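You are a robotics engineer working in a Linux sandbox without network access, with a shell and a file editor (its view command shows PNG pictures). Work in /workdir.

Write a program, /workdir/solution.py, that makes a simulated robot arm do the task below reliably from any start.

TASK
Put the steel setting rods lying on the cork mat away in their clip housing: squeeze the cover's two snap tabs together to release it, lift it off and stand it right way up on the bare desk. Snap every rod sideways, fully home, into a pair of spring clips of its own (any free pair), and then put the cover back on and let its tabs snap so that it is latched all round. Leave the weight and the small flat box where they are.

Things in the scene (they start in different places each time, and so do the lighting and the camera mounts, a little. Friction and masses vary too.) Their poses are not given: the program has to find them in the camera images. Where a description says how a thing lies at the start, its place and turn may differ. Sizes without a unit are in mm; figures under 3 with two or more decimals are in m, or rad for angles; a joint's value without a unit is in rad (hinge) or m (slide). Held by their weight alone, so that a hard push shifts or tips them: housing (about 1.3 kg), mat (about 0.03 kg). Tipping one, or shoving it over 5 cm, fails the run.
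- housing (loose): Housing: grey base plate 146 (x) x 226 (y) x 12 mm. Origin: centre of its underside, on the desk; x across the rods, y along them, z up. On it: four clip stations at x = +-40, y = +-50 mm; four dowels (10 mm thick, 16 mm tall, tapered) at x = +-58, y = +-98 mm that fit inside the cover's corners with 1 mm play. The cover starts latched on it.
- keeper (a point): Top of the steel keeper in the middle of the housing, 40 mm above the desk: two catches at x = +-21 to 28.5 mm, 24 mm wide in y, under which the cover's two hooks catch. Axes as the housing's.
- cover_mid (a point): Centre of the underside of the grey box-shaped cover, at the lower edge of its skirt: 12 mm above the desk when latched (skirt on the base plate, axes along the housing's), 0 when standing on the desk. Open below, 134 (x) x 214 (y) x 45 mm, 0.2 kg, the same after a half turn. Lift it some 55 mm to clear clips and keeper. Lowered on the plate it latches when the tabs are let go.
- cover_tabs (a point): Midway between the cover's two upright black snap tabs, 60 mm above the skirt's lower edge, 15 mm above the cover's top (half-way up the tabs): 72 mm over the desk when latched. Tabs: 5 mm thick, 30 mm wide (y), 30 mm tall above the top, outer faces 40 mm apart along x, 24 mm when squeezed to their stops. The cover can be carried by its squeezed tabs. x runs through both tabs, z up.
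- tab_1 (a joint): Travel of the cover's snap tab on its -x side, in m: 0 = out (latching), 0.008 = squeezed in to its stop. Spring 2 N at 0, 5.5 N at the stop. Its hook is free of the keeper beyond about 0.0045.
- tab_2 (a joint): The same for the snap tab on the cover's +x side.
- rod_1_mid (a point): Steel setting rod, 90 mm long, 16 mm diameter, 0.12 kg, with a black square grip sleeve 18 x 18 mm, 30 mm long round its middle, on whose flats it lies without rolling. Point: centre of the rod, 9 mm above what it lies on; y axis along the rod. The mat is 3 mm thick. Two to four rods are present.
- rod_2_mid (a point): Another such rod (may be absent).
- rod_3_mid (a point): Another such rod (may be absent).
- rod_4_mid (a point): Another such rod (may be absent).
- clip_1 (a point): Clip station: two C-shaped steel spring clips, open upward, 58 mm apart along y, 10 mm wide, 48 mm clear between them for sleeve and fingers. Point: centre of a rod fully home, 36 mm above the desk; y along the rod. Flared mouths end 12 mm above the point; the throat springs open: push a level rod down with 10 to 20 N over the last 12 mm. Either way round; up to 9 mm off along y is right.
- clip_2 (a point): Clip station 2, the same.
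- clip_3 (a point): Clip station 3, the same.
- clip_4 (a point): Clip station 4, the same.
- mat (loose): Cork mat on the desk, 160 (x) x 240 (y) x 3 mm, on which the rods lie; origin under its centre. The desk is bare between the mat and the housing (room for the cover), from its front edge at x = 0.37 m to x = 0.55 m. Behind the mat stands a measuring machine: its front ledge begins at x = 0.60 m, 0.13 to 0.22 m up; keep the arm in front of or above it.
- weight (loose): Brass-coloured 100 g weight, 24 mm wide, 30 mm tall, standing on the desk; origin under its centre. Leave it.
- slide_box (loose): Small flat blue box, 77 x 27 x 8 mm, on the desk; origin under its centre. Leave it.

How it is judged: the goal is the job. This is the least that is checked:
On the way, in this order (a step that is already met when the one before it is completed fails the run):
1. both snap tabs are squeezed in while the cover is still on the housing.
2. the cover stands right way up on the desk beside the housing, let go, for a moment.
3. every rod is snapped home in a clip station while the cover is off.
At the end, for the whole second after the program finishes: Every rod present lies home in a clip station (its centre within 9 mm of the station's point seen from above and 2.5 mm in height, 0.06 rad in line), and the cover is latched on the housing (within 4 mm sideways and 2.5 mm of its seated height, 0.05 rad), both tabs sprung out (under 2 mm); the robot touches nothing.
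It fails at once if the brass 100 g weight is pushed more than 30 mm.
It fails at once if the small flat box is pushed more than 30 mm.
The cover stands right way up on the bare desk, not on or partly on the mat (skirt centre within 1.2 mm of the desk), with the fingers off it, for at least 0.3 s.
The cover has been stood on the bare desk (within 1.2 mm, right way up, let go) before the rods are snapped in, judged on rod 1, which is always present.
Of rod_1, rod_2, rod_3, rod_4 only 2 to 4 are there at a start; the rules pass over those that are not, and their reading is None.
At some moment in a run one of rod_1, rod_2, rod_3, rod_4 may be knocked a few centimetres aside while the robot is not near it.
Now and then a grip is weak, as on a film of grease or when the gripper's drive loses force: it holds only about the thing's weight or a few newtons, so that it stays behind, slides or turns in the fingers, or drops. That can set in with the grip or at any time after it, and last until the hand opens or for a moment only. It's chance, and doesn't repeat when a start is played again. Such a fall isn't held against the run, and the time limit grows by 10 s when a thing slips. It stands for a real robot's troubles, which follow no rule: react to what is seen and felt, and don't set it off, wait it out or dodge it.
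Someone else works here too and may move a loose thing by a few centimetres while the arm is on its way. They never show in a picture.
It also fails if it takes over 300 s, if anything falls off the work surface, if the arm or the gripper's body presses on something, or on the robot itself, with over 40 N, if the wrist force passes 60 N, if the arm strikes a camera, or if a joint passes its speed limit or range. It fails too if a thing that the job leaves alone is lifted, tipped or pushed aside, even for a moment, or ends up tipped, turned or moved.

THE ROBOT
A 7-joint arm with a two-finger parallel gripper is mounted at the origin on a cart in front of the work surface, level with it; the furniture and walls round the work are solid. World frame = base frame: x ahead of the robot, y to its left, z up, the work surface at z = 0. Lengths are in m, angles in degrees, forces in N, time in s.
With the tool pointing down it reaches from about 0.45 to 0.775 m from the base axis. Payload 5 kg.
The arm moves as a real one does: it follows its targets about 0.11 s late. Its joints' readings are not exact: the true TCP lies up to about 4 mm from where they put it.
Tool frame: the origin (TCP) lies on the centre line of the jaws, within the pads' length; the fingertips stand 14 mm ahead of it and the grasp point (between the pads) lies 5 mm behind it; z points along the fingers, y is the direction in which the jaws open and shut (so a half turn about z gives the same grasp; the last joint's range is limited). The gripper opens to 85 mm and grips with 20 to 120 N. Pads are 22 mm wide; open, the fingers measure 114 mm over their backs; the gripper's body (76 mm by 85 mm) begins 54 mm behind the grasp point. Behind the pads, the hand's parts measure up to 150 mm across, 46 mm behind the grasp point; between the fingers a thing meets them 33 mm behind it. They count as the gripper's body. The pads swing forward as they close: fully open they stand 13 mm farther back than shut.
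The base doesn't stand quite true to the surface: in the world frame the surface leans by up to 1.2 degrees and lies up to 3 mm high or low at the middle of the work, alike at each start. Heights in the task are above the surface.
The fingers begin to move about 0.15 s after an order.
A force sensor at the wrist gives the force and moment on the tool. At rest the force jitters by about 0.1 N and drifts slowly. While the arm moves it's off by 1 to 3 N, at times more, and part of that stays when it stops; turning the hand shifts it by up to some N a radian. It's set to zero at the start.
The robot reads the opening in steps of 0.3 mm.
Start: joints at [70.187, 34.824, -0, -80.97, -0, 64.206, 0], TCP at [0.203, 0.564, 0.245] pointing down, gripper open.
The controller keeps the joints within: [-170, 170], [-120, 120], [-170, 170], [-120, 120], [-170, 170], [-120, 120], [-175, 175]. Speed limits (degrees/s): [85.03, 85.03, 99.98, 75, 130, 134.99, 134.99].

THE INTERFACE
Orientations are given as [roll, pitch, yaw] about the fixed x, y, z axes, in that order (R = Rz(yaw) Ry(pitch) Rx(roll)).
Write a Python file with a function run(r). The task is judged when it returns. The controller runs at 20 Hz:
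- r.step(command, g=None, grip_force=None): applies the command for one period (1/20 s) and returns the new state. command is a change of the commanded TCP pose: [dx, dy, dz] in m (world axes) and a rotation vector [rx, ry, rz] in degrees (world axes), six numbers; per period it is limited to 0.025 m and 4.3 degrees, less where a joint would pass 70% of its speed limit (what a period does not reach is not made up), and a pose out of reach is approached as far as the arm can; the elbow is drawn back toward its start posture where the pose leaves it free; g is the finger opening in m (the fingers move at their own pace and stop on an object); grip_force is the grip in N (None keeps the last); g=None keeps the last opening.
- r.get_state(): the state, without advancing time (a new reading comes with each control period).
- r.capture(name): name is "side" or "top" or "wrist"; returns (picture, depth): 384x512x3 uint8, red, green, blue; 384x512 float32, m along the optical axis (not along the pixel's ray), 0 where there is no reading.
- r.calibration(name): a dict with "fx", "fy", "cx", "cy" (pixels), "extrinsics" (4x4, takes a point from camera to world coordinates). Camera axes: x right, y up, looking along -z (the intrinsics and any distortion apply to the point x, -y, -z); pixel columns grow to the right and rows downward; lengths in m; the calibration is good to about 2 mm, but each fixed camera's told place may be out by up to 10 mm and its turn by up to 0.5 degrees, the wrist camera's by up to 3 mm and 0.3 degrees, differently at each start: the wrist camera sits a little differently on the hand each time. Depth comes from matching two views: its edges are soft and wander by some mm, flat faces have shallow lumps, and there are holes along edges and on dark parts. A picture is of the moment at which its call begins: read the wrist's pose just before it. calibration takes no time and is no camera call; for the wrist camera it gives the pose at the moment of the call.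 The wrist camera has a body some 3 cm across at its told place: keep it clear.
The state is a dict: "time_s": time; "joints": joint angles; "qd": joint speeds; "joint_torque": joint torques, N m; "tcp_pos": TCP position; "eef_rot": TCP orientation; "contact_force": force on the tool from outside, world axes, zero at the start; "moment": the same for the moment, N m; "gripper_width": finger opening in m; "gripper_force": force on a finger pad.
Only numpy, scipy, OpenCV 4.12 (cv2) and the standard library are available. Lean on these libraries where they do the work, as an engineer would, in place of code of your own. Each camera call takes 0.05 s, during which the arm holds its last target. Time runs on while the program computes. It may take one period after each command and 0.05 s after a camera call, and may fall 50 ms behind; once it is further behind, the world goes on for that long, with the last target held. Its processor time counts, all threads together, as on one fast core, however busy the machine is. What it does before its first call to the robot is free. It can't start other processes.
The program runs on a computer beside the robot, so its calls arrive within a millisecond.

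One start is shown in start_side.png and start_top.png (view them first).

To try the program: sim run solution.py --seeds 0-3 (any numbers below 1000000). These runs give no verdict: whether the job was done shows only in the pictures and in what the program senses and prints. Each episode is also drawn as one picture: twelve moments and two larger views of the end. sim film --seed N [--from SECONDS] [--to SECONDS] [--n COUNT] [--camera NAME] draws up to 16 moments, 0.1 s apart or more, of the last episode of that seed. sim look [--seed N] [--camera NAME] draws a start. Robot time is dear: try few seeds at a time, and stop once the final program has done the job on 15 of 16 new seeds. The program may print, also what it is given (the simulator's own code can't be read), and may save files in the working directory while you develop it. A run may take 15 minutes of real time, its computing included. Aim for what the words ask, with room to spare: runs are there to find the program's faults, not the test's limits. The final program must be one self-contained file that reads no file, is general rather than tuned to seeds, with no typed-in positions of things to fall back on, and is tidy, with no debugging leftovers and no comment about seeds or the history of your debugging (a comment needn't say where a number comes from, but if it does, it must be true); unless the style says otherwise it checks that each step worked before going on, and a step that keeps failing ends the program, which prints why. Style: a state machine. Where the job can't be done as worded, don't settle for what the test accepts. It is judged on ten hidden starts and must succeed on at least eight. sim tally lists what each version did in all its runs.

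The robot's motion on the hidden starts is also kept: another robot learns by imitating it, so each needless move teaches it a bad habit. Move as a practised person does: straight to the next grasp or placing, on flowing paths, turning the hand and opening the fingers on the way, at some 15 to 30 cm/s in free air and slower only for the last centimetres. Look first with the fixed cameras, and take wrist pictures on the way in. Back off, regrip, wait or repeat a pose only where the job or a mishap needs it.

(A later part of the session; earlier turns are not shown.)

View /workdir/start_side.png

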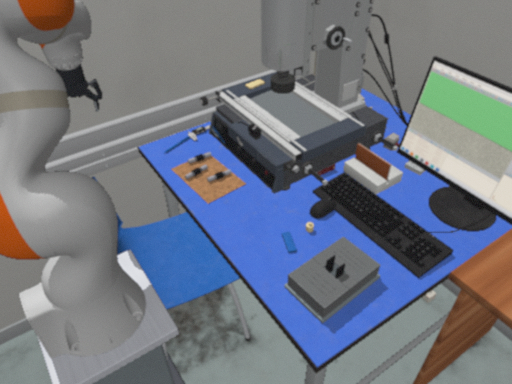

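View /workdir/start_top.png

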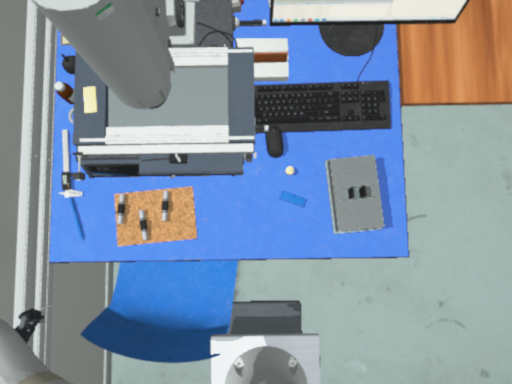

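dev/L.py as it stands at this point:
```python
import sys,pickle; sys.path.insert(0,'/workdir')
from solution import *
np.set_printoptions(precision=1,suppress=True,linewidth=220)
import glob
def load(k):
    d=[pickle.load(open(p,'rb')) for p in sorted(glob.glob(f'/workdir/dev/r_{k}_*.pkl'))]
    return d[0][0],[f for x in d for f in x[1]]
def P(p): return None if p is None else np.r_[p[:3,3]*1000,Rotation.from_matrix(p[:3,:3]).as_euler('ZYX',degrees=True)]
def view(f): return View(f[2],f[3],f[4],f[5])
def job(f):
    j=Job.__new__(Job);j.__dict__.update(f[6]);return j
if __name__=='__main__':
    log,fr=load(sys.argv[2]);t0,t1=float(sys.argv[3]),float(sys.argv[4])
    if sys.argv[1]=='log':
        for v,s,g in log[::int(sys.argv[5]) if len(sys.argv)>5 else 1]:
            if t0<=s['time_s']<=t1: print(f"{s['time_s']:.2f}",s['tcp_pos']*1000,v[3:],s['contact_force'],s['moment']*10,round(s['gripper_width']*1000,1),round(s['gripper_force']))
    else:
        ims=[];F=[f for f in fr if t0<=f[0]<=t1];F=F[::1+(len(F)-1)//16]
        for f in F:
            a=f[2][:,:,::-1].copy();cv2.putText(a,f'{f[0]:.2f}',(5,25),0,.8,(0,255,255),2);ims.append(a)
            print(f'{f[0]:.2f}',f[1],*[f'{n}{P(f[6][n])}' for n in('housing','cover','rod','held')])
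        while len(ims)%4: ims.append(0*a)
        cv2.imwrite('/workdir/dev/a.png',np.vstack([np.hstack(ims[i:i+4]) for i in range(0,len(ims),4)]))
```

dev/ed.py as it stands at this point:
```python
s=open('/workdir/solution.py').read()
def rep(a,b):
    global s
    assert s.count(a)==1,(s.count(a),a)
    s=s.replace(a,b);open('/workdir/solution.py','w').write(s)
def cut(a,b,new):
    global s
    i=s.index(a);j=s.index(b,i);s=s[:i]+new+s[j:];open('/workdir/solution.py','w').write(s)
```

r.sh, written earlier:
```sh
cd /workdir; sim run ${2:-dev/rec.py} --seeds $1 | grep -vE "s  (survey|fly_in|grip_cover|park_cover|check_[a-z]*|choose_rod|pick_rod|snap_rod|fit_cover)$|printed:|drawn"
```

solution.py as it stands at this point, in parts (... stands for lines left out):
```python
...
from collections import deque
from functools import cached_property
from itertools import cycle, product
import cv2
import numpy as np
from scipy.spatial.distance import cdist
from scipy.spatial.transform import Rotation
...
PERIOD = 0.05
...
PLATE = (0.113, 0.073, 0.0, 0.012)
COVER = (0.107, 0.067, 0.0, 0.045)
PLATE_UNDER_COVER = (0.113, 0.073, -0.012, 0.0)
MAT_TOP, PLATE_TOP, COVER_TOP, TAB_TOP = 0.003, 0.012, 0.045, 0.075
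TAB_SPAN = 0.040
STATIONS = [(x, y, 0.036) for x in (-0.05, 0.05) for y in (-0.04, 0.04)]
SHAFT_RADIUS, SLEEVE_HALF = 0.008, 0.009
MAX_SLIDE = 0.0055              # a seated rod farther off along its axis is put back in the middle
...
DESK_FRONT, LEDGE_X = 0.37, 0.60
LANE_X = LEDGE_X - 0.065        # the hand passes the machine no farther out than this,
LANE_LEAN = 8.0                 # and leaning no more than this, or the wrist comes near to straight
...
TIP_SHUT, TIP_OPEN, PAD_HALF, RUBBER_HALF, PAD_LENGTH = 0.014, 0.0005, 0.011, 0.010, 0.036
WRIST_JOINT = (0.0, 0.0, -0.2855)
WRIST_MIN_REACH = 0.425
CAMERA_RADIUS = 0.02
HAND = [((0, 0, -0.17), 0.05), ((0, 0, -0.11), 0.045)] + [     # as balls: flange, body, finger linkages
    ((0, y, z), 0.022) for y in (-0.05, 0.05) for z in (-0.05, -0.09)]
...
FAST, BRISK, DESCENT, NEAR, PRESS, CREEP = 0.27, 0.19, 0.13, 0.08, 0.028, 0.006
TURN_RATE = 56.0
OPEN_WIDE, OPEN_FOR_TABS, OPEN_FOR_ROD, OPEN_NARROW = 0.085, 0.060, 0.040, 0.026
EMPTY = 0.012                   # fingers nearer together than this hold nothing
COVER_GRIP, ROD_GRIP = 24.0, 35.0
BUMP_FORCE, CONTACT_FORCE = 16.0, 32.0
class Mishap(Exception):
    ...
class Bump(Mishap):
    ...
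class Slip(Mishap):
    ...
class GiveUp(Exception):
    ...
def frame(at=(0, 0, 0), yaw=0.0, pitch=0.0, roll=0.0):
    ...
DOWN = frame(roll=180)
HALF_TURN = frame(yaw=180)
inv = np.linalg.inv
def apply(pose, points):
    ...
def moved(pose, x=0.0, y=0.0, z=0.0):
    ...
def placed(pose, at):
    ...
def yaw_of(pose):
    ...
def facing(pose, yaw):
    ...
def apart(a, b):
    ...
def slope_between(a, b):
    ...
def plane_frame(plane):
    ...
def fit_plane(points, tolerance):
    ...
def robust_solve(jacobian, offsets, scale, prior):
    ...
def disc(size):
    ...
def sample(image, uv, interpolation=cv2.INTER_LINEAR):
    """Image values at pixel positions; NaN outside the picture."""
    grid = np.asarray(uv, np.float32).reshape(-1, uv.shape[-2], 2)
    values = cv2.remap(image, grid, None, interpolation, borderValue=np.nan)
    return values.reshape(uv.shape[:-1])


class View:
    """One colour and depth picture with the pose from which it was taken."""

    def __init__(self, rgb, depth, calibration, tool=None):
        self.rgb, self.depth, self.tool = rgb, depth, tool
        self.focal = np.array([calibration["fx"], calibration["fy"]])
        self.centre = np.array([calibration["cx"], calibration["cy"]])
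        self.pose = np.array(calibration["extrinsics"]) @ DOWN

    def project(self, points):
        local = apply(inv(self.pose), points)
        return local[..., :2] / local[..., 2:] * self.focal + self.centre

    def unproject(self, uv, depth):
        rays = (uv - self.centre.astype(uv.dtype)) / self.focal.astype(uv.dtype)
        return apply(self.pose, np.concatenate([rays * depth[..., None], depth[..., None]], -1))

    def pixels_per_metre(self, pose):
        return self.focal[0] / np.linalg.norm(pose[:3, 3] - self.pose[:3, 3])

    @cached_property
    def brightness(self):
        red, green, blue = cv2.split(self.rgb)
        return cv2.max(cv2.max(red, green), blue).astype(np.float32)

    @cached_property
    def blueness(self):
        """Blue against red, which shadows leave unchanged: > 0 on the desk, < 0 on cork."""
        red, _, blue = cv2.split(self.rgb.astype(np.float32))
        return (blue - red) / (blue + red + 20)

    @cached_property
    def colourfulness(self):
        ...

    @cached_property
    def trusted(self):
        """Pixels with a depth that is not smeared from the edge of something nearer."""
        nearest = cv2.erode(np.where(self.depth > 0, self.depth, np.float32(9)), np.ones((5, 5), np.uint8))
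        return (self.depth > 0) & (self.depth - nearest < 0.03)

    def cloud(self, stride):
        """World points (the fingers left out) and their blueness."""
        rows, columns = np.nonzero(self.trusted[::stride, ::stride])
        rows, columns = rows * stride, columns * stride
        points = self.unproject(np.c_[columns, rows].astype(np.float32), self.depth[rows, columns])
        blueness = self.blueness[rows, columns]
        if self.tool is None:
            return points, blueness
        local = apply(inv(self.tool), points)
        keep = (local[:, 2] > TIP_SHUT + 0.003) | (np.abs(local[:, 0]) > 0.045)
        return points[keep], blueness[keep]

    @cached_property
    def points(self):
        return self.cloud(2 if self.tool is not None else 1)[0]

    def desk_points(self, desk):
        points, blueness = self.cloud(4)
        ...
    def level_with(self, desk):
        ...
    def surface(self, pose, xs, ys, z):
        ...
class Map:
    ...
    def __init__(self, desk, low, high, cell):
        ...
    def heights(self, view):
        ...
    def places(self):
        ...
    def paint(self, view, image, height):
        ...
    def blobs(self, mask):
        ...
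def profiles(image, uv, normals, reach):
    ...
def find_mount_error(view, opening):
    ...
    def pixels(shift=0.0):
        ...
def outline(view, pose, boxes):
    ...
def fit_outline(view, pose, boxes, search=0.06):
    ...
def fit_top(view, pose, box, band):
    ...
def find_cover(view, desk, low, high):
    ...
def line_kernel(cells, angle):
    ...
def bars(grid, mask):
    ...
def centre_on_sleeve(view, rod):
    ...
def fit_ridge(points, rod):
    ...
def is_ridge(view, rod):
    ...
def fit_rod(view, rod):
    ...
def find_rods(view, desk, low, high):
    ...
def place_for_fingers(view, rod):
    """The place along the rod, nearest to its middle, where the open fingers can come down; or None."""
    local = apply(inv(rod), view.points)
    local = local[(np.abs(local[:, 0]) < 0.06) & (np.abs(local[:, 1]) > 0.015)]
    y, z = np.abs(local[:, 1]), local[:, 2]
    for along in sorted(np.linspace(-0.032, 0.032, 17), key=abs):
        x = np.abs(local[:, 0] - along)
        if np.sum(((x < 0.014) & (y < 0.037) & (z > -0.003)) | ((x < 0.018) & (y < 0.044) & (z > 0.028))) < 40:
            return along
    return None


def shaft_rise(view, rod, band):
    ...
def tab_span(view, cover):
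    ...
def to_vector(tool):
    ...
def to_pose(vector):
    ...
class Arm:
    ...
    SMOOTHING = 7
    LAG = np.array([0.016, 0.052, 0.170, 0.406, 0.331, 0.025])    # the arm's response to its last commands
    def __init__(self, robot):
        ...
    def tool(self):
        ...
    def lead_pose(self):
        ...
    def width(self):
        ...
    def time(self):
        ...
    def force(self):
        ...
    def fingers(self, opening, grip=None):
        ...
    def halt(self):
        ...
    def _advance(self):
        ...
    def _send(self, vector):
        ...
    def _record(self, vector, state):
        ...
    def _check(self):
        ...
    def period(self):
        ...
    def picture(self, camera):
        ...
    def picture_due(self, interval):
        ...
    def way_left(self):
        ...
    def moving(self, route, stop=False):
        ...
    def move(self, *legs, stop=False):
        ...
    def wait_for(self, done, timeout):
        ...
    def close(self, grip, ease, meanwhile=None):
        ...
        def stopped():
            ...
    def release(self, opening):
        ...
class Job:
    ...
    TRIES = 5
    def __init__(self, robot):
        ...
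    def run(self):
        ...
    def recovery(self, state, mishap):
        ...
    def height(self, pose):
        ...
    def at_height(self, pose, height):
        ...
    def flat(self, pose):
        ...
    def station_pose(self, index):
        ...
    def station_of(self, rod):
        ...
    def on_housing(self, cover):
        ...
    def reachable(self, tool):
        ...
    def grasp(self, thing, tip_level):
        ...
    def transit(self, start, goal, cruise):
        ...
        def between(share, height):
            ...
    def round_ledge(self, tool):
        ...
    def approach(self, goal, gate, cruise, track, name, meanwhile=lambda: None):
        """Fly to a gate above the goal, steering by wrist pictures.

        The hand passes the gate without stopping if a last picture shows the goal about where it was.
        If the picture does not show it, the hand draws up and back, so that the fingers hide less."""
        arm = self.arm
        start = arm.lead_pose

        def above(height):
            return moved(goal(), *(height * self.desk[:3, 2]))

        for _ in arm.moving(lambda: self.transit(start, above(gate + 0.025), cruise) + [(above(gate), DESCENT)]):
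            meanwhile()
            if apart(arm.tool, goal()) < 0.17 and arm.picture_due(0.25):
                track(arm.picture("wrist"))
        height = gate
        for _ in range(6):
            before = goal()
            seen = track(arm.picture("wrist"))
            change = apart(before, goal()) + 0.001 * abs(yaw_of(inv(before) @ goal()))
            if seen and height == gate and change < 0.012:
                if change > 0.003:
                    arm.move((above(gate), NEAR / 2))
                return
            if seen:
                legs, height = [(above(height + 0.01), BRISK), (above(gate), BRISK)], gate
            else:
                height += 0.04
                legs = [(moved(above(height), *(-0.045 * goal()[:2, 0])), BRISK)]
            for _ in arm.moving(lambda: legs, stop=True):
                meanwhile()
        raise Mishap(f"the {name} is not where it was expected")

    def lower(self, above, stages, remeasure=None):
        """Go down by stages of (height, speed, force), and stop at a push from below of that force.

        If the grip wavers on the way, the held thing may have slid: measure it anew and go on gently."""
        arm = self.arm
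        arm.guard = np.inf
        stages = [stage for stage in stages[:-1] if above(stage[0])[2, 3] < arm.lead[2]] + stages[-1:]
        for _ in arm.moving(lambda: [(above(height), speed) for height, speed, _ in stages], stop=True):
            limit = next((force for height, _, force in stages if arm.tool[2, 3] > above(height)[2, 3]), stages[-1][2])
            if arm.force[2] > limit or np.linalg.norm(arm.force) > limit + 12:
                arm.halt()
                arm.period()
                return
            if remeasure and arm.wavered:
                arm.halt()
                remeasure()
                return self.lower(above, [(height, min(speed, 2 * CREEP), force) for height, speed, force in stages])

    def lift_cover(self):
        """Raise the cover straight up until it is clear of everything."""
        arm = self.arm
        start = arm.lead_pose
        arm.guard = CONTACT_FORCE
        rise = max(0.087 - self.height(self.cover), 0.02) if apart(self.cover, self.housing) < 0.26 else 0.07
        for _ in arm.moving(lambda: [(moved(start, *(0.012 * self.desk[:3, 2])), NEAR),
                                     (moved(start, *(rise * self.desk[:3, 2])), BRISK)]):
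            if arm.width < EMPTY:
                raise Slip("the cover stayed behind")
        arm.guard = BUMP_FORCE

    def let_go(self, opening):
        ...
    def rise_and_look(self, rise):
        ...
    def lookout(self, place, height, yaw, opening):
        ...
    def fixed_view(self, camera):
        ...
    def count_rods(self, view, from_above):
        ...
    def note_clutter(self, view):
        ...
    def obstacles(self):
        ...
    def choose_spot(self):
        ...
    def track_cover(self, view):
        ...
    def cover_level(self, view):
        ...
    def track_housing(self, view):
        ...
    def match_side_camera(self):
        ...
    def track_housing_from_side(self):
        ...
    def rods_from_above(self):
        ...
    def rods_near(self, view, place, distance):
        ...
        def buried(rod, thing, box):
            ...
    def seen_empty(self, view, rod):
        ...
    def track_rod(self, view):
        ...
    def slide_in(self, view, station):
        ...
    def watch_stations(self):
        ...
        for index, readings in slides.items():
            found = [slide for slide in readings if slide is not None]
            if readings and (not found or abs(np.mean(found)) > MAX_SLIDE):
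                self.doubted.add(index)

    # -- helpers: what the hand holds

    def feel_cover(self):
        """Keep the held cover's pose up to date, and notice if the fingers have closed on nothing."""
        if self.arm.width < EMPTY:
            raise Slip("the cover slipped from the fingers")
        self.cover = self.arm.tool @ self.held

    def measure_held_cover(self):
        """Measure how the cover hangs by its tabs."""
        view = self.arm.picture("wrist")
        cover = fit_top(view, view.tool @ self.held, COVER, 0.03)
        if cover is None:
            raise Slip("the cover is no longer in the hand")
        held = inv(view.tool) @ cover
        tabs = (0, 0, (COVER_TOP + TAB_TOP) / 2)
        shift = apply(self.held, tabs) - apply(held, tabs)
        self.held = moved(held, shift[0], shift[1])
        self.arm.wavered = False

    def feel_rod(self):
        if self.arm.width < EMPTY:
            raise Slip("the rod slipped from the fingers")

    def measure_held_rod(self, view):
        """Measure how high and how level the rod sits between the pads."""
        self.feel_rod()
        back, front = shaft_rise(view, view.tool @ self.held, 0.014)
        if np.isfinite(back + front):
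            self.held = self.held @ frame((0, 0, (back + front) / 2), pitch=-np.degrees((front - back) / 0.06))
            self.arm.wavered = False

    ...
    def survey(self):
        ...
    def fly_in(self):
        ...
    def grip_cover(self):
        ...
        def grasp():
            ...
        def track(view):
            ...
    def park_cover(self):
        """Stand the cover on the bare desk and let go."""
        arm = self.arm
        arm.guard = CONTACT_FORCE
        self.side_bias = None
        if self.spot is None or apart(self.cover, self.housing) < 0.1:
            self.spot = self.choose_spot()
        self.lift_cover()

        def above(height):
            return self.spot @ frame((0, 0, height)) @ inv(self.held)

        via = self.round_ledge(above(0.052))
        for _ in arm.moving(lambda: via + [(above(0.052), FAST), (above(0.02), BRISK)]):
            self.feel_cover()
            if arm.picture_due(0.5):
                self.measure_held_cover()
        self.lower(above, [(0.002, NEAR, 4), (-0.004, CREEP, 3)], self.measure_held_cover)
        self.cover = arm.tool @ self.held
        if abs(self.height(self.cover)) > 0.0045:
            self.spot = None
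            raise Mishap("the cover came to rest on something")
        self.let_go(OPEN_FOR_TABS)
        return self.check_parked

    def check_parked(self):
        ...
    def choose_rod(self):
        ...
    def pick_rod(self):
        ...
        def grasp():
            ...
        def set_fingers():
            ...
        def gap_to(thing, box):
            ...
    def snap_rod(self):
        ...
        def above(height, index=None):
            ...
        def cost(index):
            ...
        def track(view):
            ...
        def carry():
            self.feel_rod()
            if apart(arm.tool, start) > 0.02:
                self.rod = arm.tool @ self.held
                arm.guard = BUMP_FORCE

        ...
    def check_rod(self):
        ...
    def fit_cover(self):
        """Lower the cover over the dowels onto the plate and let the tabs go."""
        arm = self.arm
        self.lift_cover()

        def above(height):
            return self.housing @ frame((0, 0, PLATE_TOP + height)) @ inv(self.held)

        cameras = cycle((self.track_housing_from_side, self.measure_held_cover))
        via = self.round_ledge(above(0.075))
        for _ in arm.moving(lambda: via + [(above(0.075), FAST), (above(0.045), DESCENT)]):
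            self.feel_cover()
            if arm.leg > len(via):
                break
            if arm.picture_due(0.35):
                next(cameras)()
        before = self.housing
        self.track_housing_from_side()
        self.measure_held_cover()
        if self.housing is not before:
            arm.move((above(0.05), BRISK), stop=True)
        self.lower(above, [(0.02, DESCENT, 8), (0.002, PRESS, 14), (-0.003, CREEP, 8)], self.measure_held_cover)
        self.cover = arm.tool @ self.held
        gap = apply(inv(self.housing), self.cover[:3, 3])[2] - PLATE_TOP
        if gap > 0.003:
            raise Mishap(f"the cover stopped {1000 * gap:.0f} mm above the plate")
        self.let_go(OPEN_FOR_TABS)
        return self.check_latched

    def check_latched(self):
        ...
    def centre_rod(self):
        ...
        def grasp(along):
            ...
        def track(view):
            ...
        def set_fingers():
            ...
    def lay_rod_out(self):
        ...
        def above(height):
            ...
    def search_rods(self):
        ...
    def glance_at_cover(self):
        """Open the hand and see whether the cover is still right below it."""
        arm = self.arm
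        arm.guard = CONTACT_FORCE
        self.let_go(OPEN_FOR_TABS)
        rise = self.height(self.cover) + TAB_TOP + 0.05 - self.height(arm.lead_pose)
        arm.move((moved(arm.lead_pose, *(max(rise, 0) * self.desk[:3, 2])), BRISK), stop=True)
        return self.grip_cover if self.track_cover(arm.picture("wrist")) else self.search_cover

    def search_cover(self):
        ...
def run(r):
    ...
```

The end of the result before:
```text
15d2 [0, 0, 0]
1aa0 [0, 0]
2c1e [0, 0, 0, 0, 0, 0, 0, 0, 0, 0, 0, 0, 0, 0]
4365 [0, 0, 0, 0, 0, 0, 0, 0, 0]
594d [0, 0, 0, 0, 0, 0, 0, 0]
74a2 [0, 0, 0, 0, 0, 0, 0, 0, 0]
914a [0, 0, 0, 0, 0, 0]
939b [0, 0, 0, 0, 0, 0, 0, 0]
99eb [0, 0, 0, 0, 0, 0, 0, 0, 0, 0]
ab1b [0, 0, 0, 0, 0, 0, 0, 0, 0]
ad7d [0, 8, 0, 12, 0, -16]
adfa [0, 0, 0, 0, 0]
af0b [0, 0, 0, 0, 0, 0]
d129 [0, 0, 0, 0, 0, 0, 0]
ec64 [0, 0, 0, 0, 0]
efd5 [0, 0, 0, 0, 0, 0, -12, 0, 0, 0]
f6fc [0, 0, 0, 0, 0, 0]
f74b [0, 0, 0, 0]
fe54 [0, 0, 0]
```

```bash
cd /workdir/dev && python3 - <<'E'
from L import *
ims=[]
for k in ['ad7d','efd5']:
    log,fr=load(k)
    for f in fr:
        j=job(f)
        if f[1]=='wrist' and j.held is None and j.rod is not None and apart(f[5],j.rod)<.17 and j.height(j.rod)<.015 and j.rod[1,3]>.1:
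            j.grip_at=0;v=view(f)
            if j.track_rod(v):
                l=apply(inv(j.rod),v.points);x,y,z=np.abs(l[:,0]),np.abs(l[:,1]),l[:,2]
                m=(y>.015)&(((x < 0.014) & (y < 0.037) & (z > -0.003)) | ((x < 0.018) & (y < 0.044) & (z > 0.028)))
                print(k,f[0],j.grip_at,P(inv(j.rod)@f[5])[:3],m.sum(),np.percentile(l[m]*1000,[10,50,90],axis=0).round().tolist() if m.sum() else '')
                if j.grip_at:
                    a=f[2][:,:,::-1].copy()
                    for u in v.project(v.points[m]): cv2.circle(a,tuple(u.astype(int).tolist()),1,(0,0,255))
                    ims.append(a)
cv2.imwrite('a.png',np.hstack(ims))
E
```

View /workdir/dev/a.png

```text
ad7d 12.15 0.0 [22.  23.6 62.6] 1 [[10.0, -29.0, -3.0], [10.0, -29.0, -3.0], [10.0, -29.0, -3.0]]
ad7d 12.8 0.008 [ 1.   1.1 39.3] 45 [[-9.0, -28.0, -1.0], [2.0, 22.0, 7.0], [6.0, 29.0, 21.0]]
ad7d 22.2 0.0 [-24.3 -22.1  78.3] 0 
ad7d 23.05 0.011999999999999997 [-1.6 -2.6 41.7] 53 [[-11.0, -30.0, 4.0], [2.0, -24.0, 14.0], [8.0, 21.0, 21.0]]
ad7d 33.3 0.0 [-39.9 -35.3  79. ] 0 
ad7d 34.25 -0.016 [-2.2 -0.8 41.6] 68 [[-12.0, -31.0, -1.0], [2.0, -23.0, 12.0], [8.0, 22.0, 23.0]]
efd5 11.125 0.0 [-10.5 -70.4 104.3] 3 [[2.0, -41.0, 75.0], [4.0, -38.0, 81.0], [5.0, -38.0, 82.0]]
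efd5 11.625 0.0 [-2.2 -8.  63.7] 14 [[-17.0, -32.0, 28.0], [-11.0, -29.0, 43.0], [-5.0, 17.0, 45.0]]
efd5 18.725 0.0 [ -14.9 -147.3  104.7] 12 [[-5.0, 16.0, -3.0], [2.0, 18.0, -2.0], [12.0, 18.0, 0.0]]
efd5 19.075 0.0 [ -2.9 -58.7  98.9] 15 [[-12.0, -38.0, 66.0], [0.0, -32.0, 78.0], [6.0, -22.0, 82.0]]
efd5 19.325 0.0 [ -2.8 -12.1  68.2] 24 [[-11.0, -37.0, 36.0], [2.0, -34.0, 49.0], [8.0, 22.0, 51.0]]
efd5 27.95 0.0 [-48.8 -20.1  61.7] 0 
efd5 28.7 -0.012 [-3.9 -0.8 39.9] 62 [[-8.0, -29.0, -2.0], [3.0, -23.0, 10.0], [8.0, 30.0, 23.0]]
efd5 38.45 0.0 [ -12.9 -152.1  104. ] 7 [[-7.0, 15.0, -2.0], [-4.0, 16.0, 0.0], [10.0, 18.0, 2.0]]
efd5 38.8 0.0 [ -4.9 -61.4  99.3] 17 [[-9.0, -40.0, -2.0], [-3.0, -33.0, 5.0], [3.0, -20.0, 78.0]]
efd5 39.1 0.0 [-1.9 -9.2 63. ] 20 [[-3.0, -34.0, 29.0], [5.0, -31.0, 42.0], [10.0, 23.0, 46.0]]
```

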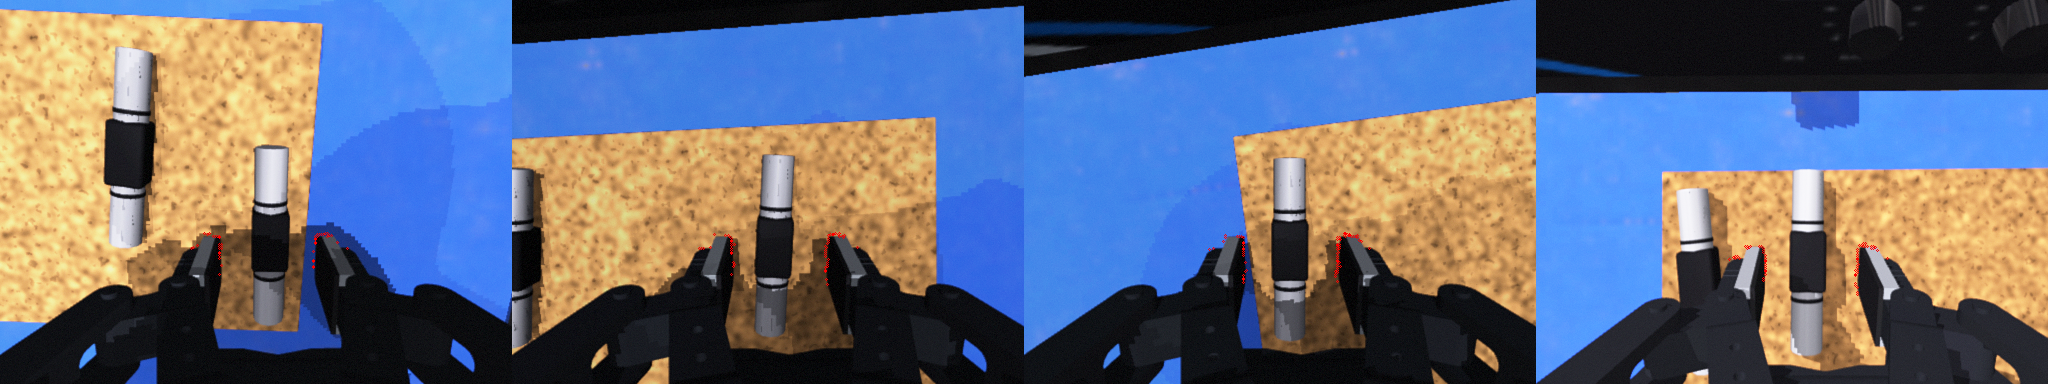

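```bash
cd /workdir/dev && cat > e.py <<'E'
from ed import *
cut('''    def cloud(self, stride):''','''    @cached_property
    def points''','''    def cloud(self, stride):
        """World points (the fingers and the smear round them left out) and their blueness."""
        depth = self.depth[::stride, ::stride]
        rows, columns = np.indices(depth.shape, np.float32) * stride
        points = self.unproject(np.dstack([columns, rows]).reshape(-1, 2), depth.ravel())
        keep = self.trusted[::stride, ::stride]
        if self.tool is not None:
            local = apply(inv(self.tool), points).reshape(*depth.shape, 3)
            fingers = (depth > 0) & (local[..., 2] < TIP_SHUT + 0.003) & (np.abs(local[..., 0]) < 0.045)
            keep = keep & (cv2.dilate(fingers.astype(np.uint8), disc(14 // stride)) == 0)
        return points[keep.ravel()], self.blueness[::stride, ::stride][keep]

''')
E
cp ../solution.py sol_b.py; python3 e.py; cat > t10.py <<'E'
from L import *
import os,time,sol_b
keys=sorted({os.path.basename(p)[2:6] for p in glob.glob('r_*')})
T=[0,0];n=0
for k in keys:
    try: log,fr=load(k)
    except EOFError: continue
    out=[]
    for f in fr:
        j=job(f)
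        if f[1]=='wrist' and j.held is None and j.rod is not None and apart(f[5],j.rod)<.17 and j.height(j.rod)<.045 and (j.rod[1,3]>.1 or k in('fe54','15d2')):
            j.grip_at=0;v=view(f)
            o=sol_b.Job.__new__(sol_b.Job);o.__dict__.update(j.__dict__)
            t=time.process_time();a=j.track_rod(v);t1=time.process_time();b=o.track_rod(sol_b.View(*f[2:6]));T[0]+=t1-t;T[1]+=time.process_time()-t1;n+=1
            if a:
                l=apply(inv(j.rod),v.points);x,y,z=np.abs(l[:,0]),np.abs(l[:,1]),l[:,2]
                m=(y>.015)&(((x < 0.014) & (y < 0.037) & (z > -0.003)) | ((x < 0.018) & (y < 0.044) & (z > 0.028)))
                out.append(f"{m.sum()}"+('H' if j.hemmed_in else f'@{round(j.grip_at*1000)}' if j.grip_at else '')+('' if b else '+')+(f'd{apart(j.rod,o.rod)*1000:.1f}' if b and apart(j.rod,o.rod)>.0005 else ''))
            elif b: out.append('LOST')
    print(k,*out)
print(np.array(T)/n*1000)
E
python3 t10.py
```

```text
15d2 0 7 0
1aa0 0 0
2c1e 0 0 0 0 0 0d0.7 5 0 7 0 0 0 15 0d0.5 0
4365 0 0d0.7 10d0.6 0 0 0 0 0 2 0
594d 0 4 0 11 0d0.5 0 9d0.9 0
74a2 1d1.4 0 12d0.5 LOST 1 0d0.7 6 0d0.5 0
914a LOST 0 6 0 2 0d0.5
939b 0 0 8d0.7 0 LOST 0 11 0
99eb 0d0.6 7 0 0 5 0 0 9 0d0.7 0
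ab1b 0d0.6 0 9 0 0 9 1 0 0 0
ad7d 0 0d0.7 0 0 0 0
adfa 0d0.6 0 7 LOST 0
af0b 0 7 0 0 7 0
d129 3 0 0 0 12 0d0.5 0
ec64 11 0 8 0d0.7 0
efd5 LOST 0 12 0d0.7 0 0 0d0.5 7 0 0
f6fc 11 0 0 5d0.6 0d0.8 0
f74b 0 7 0 0
fe54 0 46@4 59@8 23 9 0 107@-24 101@-24 125@-28 178@-20d1.3 105@-24 110@-28 107@-24d0.5 124Hd0.6 222@-24d4.1 111@-24 120@-28 113@-24 145H 235@-24 109@-24 114@-28 114@-24 128@-24 205@-20 105@-24 111@-24d0.6 108@-24 147Hd1.3 224@-24
[27.1 28. ]
```

```bash
cd /workdir/dev && cat > e.py <<'E'
from ed import *
rep('''    def cloud(self, stride):
        """World points (the fingers and the smear round them left out) and their blueness."""''','''    def cloud(self, stride, margin=0):
        """World points and their blueness; the fingers and a margin of pixels round them are left out."""''')
rep("disc(14 // stride)) == 0)","disc(2 * (margin // stride) + 1)) == 0)")
rep('''    local = apply(inv(rod), view.points)
    local = local[(np.abs(local[:, 0]) < 0.06)''','''    local = apply(inv(rod), view.cloud(2, margin=6)[0])
    local = local[(np.abs(local[:, 0]) < 0.06)''')
E
python3 e.py; sed -i 's/l=apply(inv(j.rod),v.points)/l=apply(inv(j.rod),v.cloud(2,6)[0])/' t10.py; python3 t10.py; cd ..; sh dev/r.sh 27 dev/injA.py
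```

```text
15d2 0 8 0
1aa0 0 0
2c1e 1 0 0 0 0 0 5 0 7 0 0 0 15 0 0
4365 0 0 10 0 0 0 0 0 2 0
594d 0 4 0 11 0 0 10 0
74a2 0 0 11 0 1 0 6 0 0
914a 3 0 6 0 2 0
939b 0 0 8 0 5 0 11 0
99eb 0 7 0 0 5 0 0 9 0 0
ab1b 1 0 9 0 0 9 1 0 0 0
ad7d 0 0 0 0 0 0
adfa 0 0 7 0 0
af0b 0 7 0 0 7 0
d129 3 0 0 0 12 0 0
ec64 10 0 8 0 0
efd5 0 0 12 0 0 0 0 7 0 0
f6fc 11 0 0 5 0 0
f74b 0 7 0 0
fe54 0 46@4 59@8 23 9 0 107@-24 102@-24 125@-28 171@-20 105@-24 110@-28 109@-24 125H 255@-28 111@-24 120@-28 114@-24 145H 235@-24 109@-24 114@-28 114@-24 127@-24 203@-20 105@-24 112@-24 109@-24 137H 224@-24
[32.6 29.9]
seed 27: ran (16.8 s)
  peaks (forces smoothed over 0.04 s; joint_speed as a share of its limit): {'wrist_N': 20.77, 'joint_speed': 0.57}
       INJECT drop 13.5 [0.507 0.05  0.113]
      14.0 s  snap_rod failed: the rod slipped from the fingers
      14.0 s  search_rods
    giving up [0.599 0.004 0.006] is out of reach or too near the machine
    rec fe54 
1 run
```

```bash
cd /workdir/dev && python3 L.py pic fe54 14 17; python3 - <<'E'
from L import *
log,fr=load('fe54')
for f in fr[-4:]:
    j=job(f);v=view(f);j.grip_at=0;print(f[0],j.track_rod(v),j.grip_at,P(j.rod),j.ledge_end)
    l=apply(inv(j.rod),v.cloud(2,6)[0]);x,y,z=np.abs(l[:,0]),np.abs(l[:,1]),l[:,2]
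    m=(y>.015)&(((x < 0.014) & (y < 0.037) & (z > -0.003)) | ((x < 0.018) & (y < 0.044) & (z > 0.028)))
    if m.sum(): print(m.sum(),np.percentile(l[m]*1000,[10,50,90],axis=0).round().tolist())
E
```

View /workdir/dev/a.png

```text
15.50 wrist housing[ 579.8 -245.6    1.1   -5.9   -0.1   -0.6] cover[449.3  -3.9  -0.8 -89.9  -0.6   0. ] rod[516.9 -44.2 105.9  -6.2  -0.1  -0.6] heldNone
10.55 False 0 [486.1 262.1   7.9  -7.5  -0.1  -0.6] 0.020862069
11.05 True 0.0 [483.8 261.    8.2  -6.9  -0.1  -0.6] 0.020862069
13.95 False 0 [516.9 -44.2 105.9  -6.2  -0.1  -0.6] 0.020862069
15.5 True 0.0 [599.3   4.3   6.  -18.4  -0.2  -0.6] 0.020862069
```

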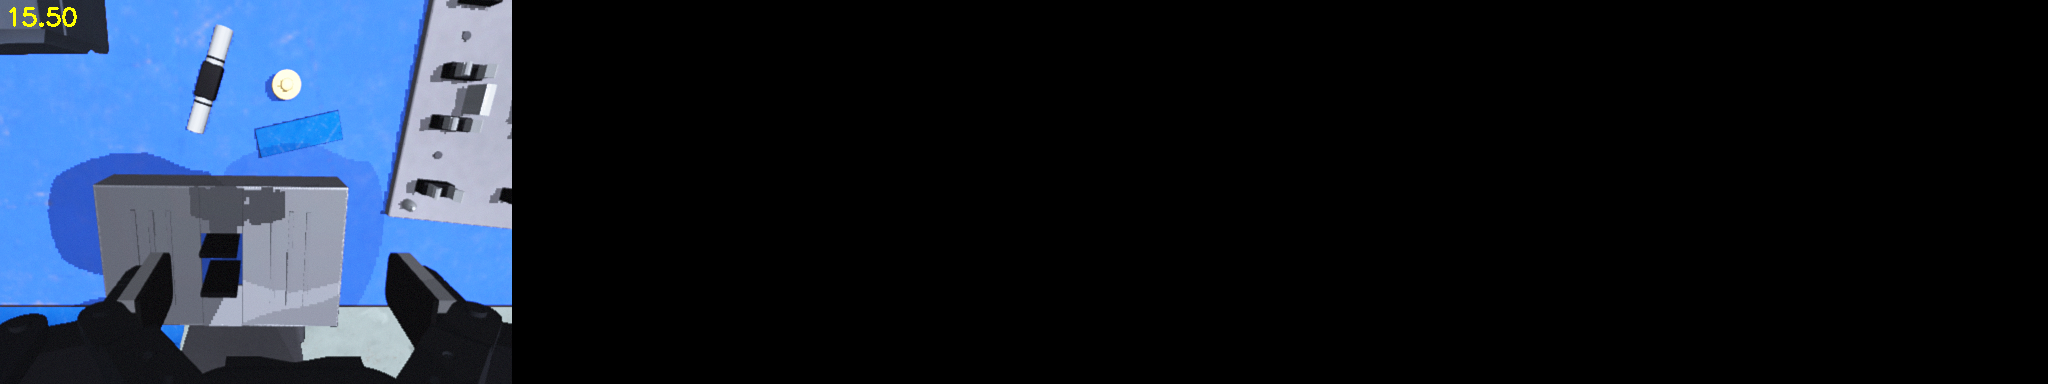

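```bash
cd /workdir/dev && grep -n "C=\[" -A12 injA.py; python3 - <<'E'
s=open('injB.py').read()
i=s.index('    C=[');k=s.index('\n',i)
s=s[:i]+"    C=[lambda p,c:c and j.spot is not None and a.lead[2]>p[2]+.002, lambda p,c:not c and len(j.filled)==1 and p[1]<-.16 and p[2]>.09]"+s[k:]
open('injD.py','w').write(s)
E
cd ..; sh dev/r.sh 27 dev/injD.py
```

```text
24:    C=[lambda p,c:not c and p[1]<.06 and p[2]>.1, lambda p,c:not c and len(j.filled)==1 and p[1]<j.housing[1,3]+.12 and p[2]>.1, lambda p,c:not c and len(j.filled)==2 and p[1]<.2 and p[2]>.1, lambda p,c:not c and len(j.filled)==3 and p[1]<-.15 and p[2]<.07]
25-    st={'n':0,'k':0};step=r.step
26-    class R:
27-        def __getattr__(s,n): return getattr(r,n)
28-        def step(s,c,g=None,grip_force=None):
29-            p=a.tool[:3,3]
30-            if st['k']<len(C) and st['n']==0 and j.held is not None and a.width>.012 and a.width<.03 and C[st['k']](p,j.held[2,3]>.03):
31-                st['k']+=1;st['n']=3;print('   INJECT drop',round(a.time,2),p.round(3))
32-            if st['n']>0: st['n']-=1;g=.06
33-            return step(c,g=g,grip_force=grip_force)
34-    a.robot=R()
35-
36-    try: j.run()
seed 27: ran (57.17 s, 0.12 s of it while the program computed)
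  peaks (forces smoothed over 0.04 s; joint_speed as a share of its limit): {'wrist_N': 31.78, 'joint_speed': 0.59}
       INJECT drop 5.55 [ 0.58  -0.245  0.077]
       INJECT drop 22.35 [ 0.618 -0.175  0.114]
      35.2 s  centre_rod
    done: 4 rods home, cover +0.4 mm from seated, tabs 40.5 mm apart
    rec fe54 c-1.0 w1.0 w0.0 c4.0 w1.0 w5.0 w0.0 w6.0 c-3.0 tNone t4.0 c0.0 w-1.0 w1.0 w-2.0 w-0.0 c3.0 w-1.0 w1.0 w3.0 w-2.0 w0.0 w4.0
1 run
```

```bash
cd /workdir/dev && python3 L.py log fe54 5.4 6.4; python3 L.py log fe54 22.3 23.2;  python3 L.py pic fe54 22 25 >/dev/null
```

View /workdir/dev/a.png

```text
5.40 [ 580.1 -244.9   76.7] [-5.9 -0.1 -0.6] [-1.4 -0.8  6.3] [-0.9  0.8 -0.2] 21.2 23
5.45 [ 580.  -244.9   76.7] [-5.9 -0.1 -0.6] [-0.8 -1.   3.9] [-1.5 -0.7 -0.2] 21.2 23
5.50 [ 580.  -244.9   76.8] [-5.9 -0.1 -0.6] [-0.4 -1.4  2.6] [-1.7 -1.3 -0.2] 21.2 23
5.60 [ 580.  -244.9   76.7] [-5.9 -0.1 -0.6] [-0.4 -1.1  1.8] [-1.3 -1.2 -0.2] 21.2 23
5.65 [ 579.8 -244.8   76.9] [-5.9 -0.1 -0.6] [-1.1 -0.7 -2.5] [-0.2  0.3  0. ] 21.2 24
5.70 [ 579.8 -244.7   77.4] [-5.9 -0.1 -0.6] [-1.2 -0.7 -2.6] [-0.2  0.4 -0. ] 21.2 24
5.75 [ 579.7 -244.7   78.6] [-5.9 -0.1 -0.6] [-1.4 -0.7 -2.9] [-0.1  0.3 -0.1] 27.0 5
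5.80 [ 579.7 -244.6   80.7] [-5.9 -0.1 -0.6] [-1.6 -0.8 -1.3] [-0.   0.4 -0. ] 34.4 0
5.85 [ 579.7 -244.6   84. ] [-5.9 -0.1 -0.6] [-1.1 -1.4 -1. ] [-0.1  0.5 -0.1] 41.9 0
5.90 [ 579.7 -244.6   88.5] [-5.9 -0.1 -0.6] [-1.2 -1.  -5.7] [-0.2  0.4 -0.2] 37.6 3
5.95 [ 579.5 -244.5   94.1] [-5.9 -0.1 -0.6] [-1.4 -0.9 -3.6] [ 0.4  0.9 -0.2] 30.4 4
6.00 [ 579.7 -244.4  101.2] [-5.9 -0.1 -0.6] [-1.1 -0.3 -2.4] [-1.   0.7 -0.2] 23.0 6
6.05 [ 579.7 -244.4  109.1] [-5.9 -0.1 -0.6] [-1.5 -1.7 -2.8] [-0.2  0.6 -0.2] 19.5 26
6.10 [ 579.8 -244.2  117.7] [-6.3 -0.1 -0.6] [-1.2 -1.3 -1.4] [-0.4  0.3 -0. ] 19.5 26
6.15 [ 579.5 -243.7  126. ] [-7.7 -0.1 -0.6] [-0.7 -2.8 -2. ] [-1.4 -0.2  0.1] 19.5 26
6.25 [ 577.7 -239.9  139.3] [-9.9 -0.1 -0.6] [ 0.2 -2.6 -1. ] [-1.2 -0.5  0.1] 19.5 26
6.30 [ 575.9 -236.8  143.1] [-11.9  -0.1  -0.6] [-1.1 -2.7 -1.5] [-1.5  0.1  0. ] 19.5 26
6.35 [ 573.2 -231.9  146.2] [-14.3  -0.1  -0.6] [-0.5 -1.9 -0.4] [-0.8  0.1 -0. ] 19.5 26
6.40 [ 570.1 -225.9  148. ] [-17.1  -0.2  -0.6] [-1.3 -1.8 -0.8] [-1.   0.1  0. ] 19.5 26
22.30 [ 611.6 -162.9  115.3] [ -5.6 -15.4  -0.7] [-0.8  0.9  1.6] [ 0.7  3.7 -0. ] 16.9 36
22.40 [ 621.8 -184.4  112.2] [ -5.6 -15.8  -0.7] [-1.5 -1.6  0.1] [-0.6  3.9 -0.4] 16.9 36
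22.45 [ 625.5 -191.5  109.6] [ -5.6 -16.   -0.7] [-1.4 -0.5 -0.3] [ 0.3  3.5 -0.1] 16.9 36
22.50 [ 628.8 -198.7  105.6] [ -5.6 -16.1  -0.7] [-1.7 -1.9 -1.1] [-0.8  3.4 -0.5] 16.9 36
22.55 [ 631.1 -204.2  101. ] [ -5.6 -16.2  -0.7] [-1.8 -3.1  0.9] [-0.7  3.  -0.4] 23.0 0
22.65 [ 632.9 -209.3   91.6] [ -5.6 -16.2  -0.7] [-1.3 -1.2  0.4] [-0.2  3.6 -0.3] 37.9 0
22.70 [ 633.2 -210.    88.4] [ -5.5 -16.1  -0.7] [-0.6 -1.5 -2.9] [-0.1  3.7 -0.3] 33.6 0
22.80 [ 633.  -209.8   90.2] [ -5.5 -16.1  -0.7] [-1.1 -0.6  1.2] [ 0.2  3.2 -0.2] 18.7 0
22.85 [ 633.1 -209.8   91.2] [ -5.5 -16.1  -0.7] [-1.1 -0.6  0.5] [ 0.2  3.3 -0.2] 11.2 0
22.90 [ 633.1 -209.8   91.4] [ -5.5 -16.1  -0.7] [-1.1 -0.8  0.1] [ 0.2  3.4 -0.2] 3.7 0
22.95 [ 633.2 -209.8   91.4] [ -5.5 -16.1  -0.7] [-1.1 -0.6 -0.2] [ 0.2  3.5 -0.1] 0.0 0
23.00 [ 633.1 -209.8   91.2] [ -5.5 -16.1  -0.7] [-1.3 -0.7 -0.3] [ 0.2  3.5 -0.1] 0.0 0
23.05 [ 633.2 -209.7   90.8] [ -5.5 -16.1  -0.7] [-1.3 -0.6 -0.1] [ 0.2  3.4 -0.2] 0.0 0
23.10 [ 633.1 -209.8   90.3] [ -5.5 -16.1  -0.7] [-1.1 -0.5  0.1] [ 0.2  3.4 -0.1] 0.0 0
23.15 [ 633.1 -209.8   89.8] [ -5.5 -16.1  -0.7] [-1.1 -0.7  0.1] [ 0.2  3.4 -0.1] 0.0 0
23.20 [ 633.2 -209.9   89.3] [ -5.5 -16.1  -0.7] [-1.1 -0.6 -0. ] [ 0.1  3.4 -0.2] 0.0 0
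```

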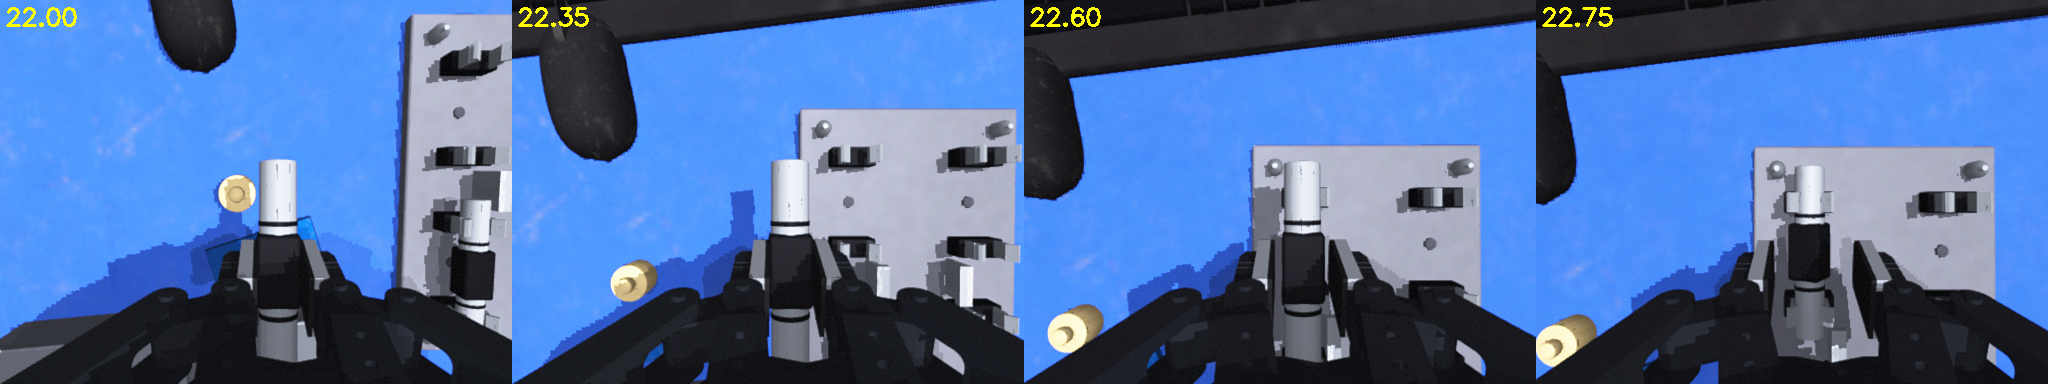

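```bash
cd /workdir/dev && cat > e.py <<'E'
from ed import *
rep('''            limit = next((force for height''','''            self.feel_grip()
            limit = next((force for height''')
cut('''    def feel_rod(self):''','''    def measure_held_rod''','')
cut('''    def feel_cover(self):''','''    def measure_held_cover''','''    def feel_grip(self):
        """Notice if the fingers, which should hold something, have closed on nothing."""
        if self.held is not None and self.arm.width < EMPTY:
            raise Slip("the fingers have lost their hold")

    def feel_cover(self):
        """Keep the held cover's pose up to date."""
        self.feel_grip()
        self.cover = self.arm.tool @ self.held

''')
rep('''            if arm.width < EMPTY:
                raise Slip("the cover stayed behind")
''','''            self.feel_grip()
''')
import ed
open('/workdir/solution.py','w').write(ed.s.replace('feel_rod()','feel_grip()'))
s=open('injD.py').read()
i=s.index('    C=[');k=s.index('\n',i)
s=s[:i]+"""    C=[lambda p,c:c and j.spot is not None and a.lead[2]>p[2]+.002]
    pf=S.place_for_fingers;lo=j.lay_rod_out;done=[]
    S.place_for_fingers=lambda v,rod:-.024 if not done else pf(v,rod)
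    def lay_rod_out(): done.append(1);return lo()
    j.lay_rod_out=lay_rod_out"""+s[k:]
open('injD.py','w').write(s.replace("st['n']=3","st['n']=8"))
E
python3 e.py; cd ..; python3 -m pyflakes solution.py; sh dev/r.sh 28 dev/injD.py
```

```text
seed 28: stopped at 58.60 s: the program stopped with an error, or used up its computing time (58.6 s)
  peaks (forces smoothed over 0.04 s; joint_speed as a share of its limit): {'wrist_N': 21.35, 'joint_speed': 0.62}; upsets: ['rod_3 knocked at 33.1 s']
    Traceback (most recent call last):
      File "/workdir/dev/injD.py", line 46, in run
        for i in range(0,len(fr),20): pickle.dump((log if i==0 else [],fr[i:i+20]),open(f'/workdir/dev/r_{k}_{i:04d}.pkl','wb'))
                                      ~~~~~~~~~~~^^^^^^^^^^^^^^^^^^^^^^^^^^^^^^^^^^^^^^^^^^^^^^^^^^^^^^^^^^^^^^^^^^^^^^^^^^^^^^^
    AttributeError: Can't get local object 'run.<locals>.lay_rod_out'
       INJECT drop 5.4 [ 0.573 -0.216  0.077]
       6.0 s  park_cover failed: the cover is no longer in the hand
       6.0 s  glance_at_cover
       7.0 s  search_cover
      16.7 s  lay_rod_out
       drift 52.45 [ 0.2 -1.2  0. ] [  10.   33.  -14. -108.   11.   41.   65.] [24. -1. -9. -4.  6. -2. 47.]
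       drift 52.5 [ 0.2 -1.2  0. ] [  12.   33.  -15. -108.   11.   41.   68.] [ 33.  -0. -11.  -4.   9.  -2.  68.]
       drift 52.55 [ 0.2 -1.4  0. ] [  14.   33.  -15. -108.   12.   41.   71.] [33.  1. -9. -4.  9. -3. 71.]
       drift 52.6 [ 0.1 -0.7  0. ] [  15.   33.  -16. -108.   12.   40.   75.] [29.  3. -8. -3.  8. -4. 62.]
    done: 4 rods home, cover +0.2 mm from seated, tabs 40.5 mm apart
    rec 958c c0.0 w2.0 w1.0 c2.0 w2.0 w0.0 w1.0 w1.0 c2.0 w2.0 w3.0 w0.0 w1.0 w3.0 w1.0 c0.0 w1.0 w1.0 w3.0 w0.0 w1.0 w1.0 w3.0 w1.0
1 run
```

```bash
cd /workdir/dev && cat > e.py <<'E'
from ed import *
cut('''    def feel_cover(self):''','''    def measure_held_cover''','')
rep('''        self.held = moved(held, shift[0], shift[1])
''','''        self.held = moved(held, shift[0], shift[1])
        self.cover = view.tool @ self.held
''')
rep('''        start = arm.lead_pose
        arm.guard = CONTACT_FORCE
        rise = max(0.087''','''        start, self.cover = arm.lead_pose, arm.tool @ self.held
        arm.guard = CONTACT_FORCE
        rise = max(0.087''')
rep('''        return self.grip_cover if self.track_cover(arm.picture("wrist")) else self.search_cover
''','''        if self.track_cover(arm.picture("wrist")):
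            return self.grip_cover
        self.cover = placed(self.cover, arm.tool[:3, 3])
        return self.search_cover
''')
import ed
open('/workdir/solution.py','w').write(ed.s.replace('feel_cover()','feel_grip()'))
s=open('injD.py').read()
i=s.index('    C=[');k=s.index('    st={',i)
s=s[:i]+"""    C=[lambda p,c:c and j.spot is not None and a.lead[2]>p[2]+.002, lambda p,c:c and p[1]>-.12 and p[2]>.11, lambda p,c:c and len(j.filled)>1 and a.lead[2]>p[2]+.002]
"""+s[k:]
open('injD.py','w').write(s)
E
python3 e.py; rm r_958c*; cd ..; python3 -m pyflakes solution.py; sh dev/r.sh 29 dev/injD.py
```

```text
seed 29: ran (55.44 s, 0.09 s of it while the program computed)
  peaks (forces smoothed over 0.04 s; joint_speed as a share of its limit): {'wrist_N': 22.78, 'joint_speed': 0.69}; upsets: ['rod_3 knocked at 28.4 s']
       INJECT drop 5.65 [ 0.531 -0.307  0.079]
       6.3 s  park_cover failed: the cover is no longer in the hand
       6.3 s  glance_at_cover
       INJECT drop 10.4 [ 0.467 -0.116  0.125]
      11.3 s  park_cover failed: the fingers have lost their hold
      11.3 s  glance_at_cover
      12.5 s  search_cover
      25.6 s  check_rod failed: the rod is not home (its ends stand [-2.5 -2.5] mm high)
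       gate back-off 26.05 rod False 0.0
       gate back-off 26.8 rod False 0.0
       gate back-off 27.45 rod False 0.0
       gate back-off 28.1 rod False 0.0
       gate back-off 28.75 rod False 0.0
       gate back-off 29.4 rod False 0.0
      29.9 s  pick_rod failed: the rod is not where it was expected
      29.9 s  search_rods
       INJECT drop 45.65 [ 0.449 -0.064  0.065]
      46.5 s  fit_cover failed: the fingers have lost their hold
      46.5 s  glance_at_cover
    done: 2 rods home, cover +0.1 mm from seated, tabs 40.0 mm apart
    rec 4c79 w-1.0 w-1.0 c2.0 w-1.0 w1.0 w-1.0 w3.0 w-1.0 w1.0 w-1.0 w3.0
1 run
```

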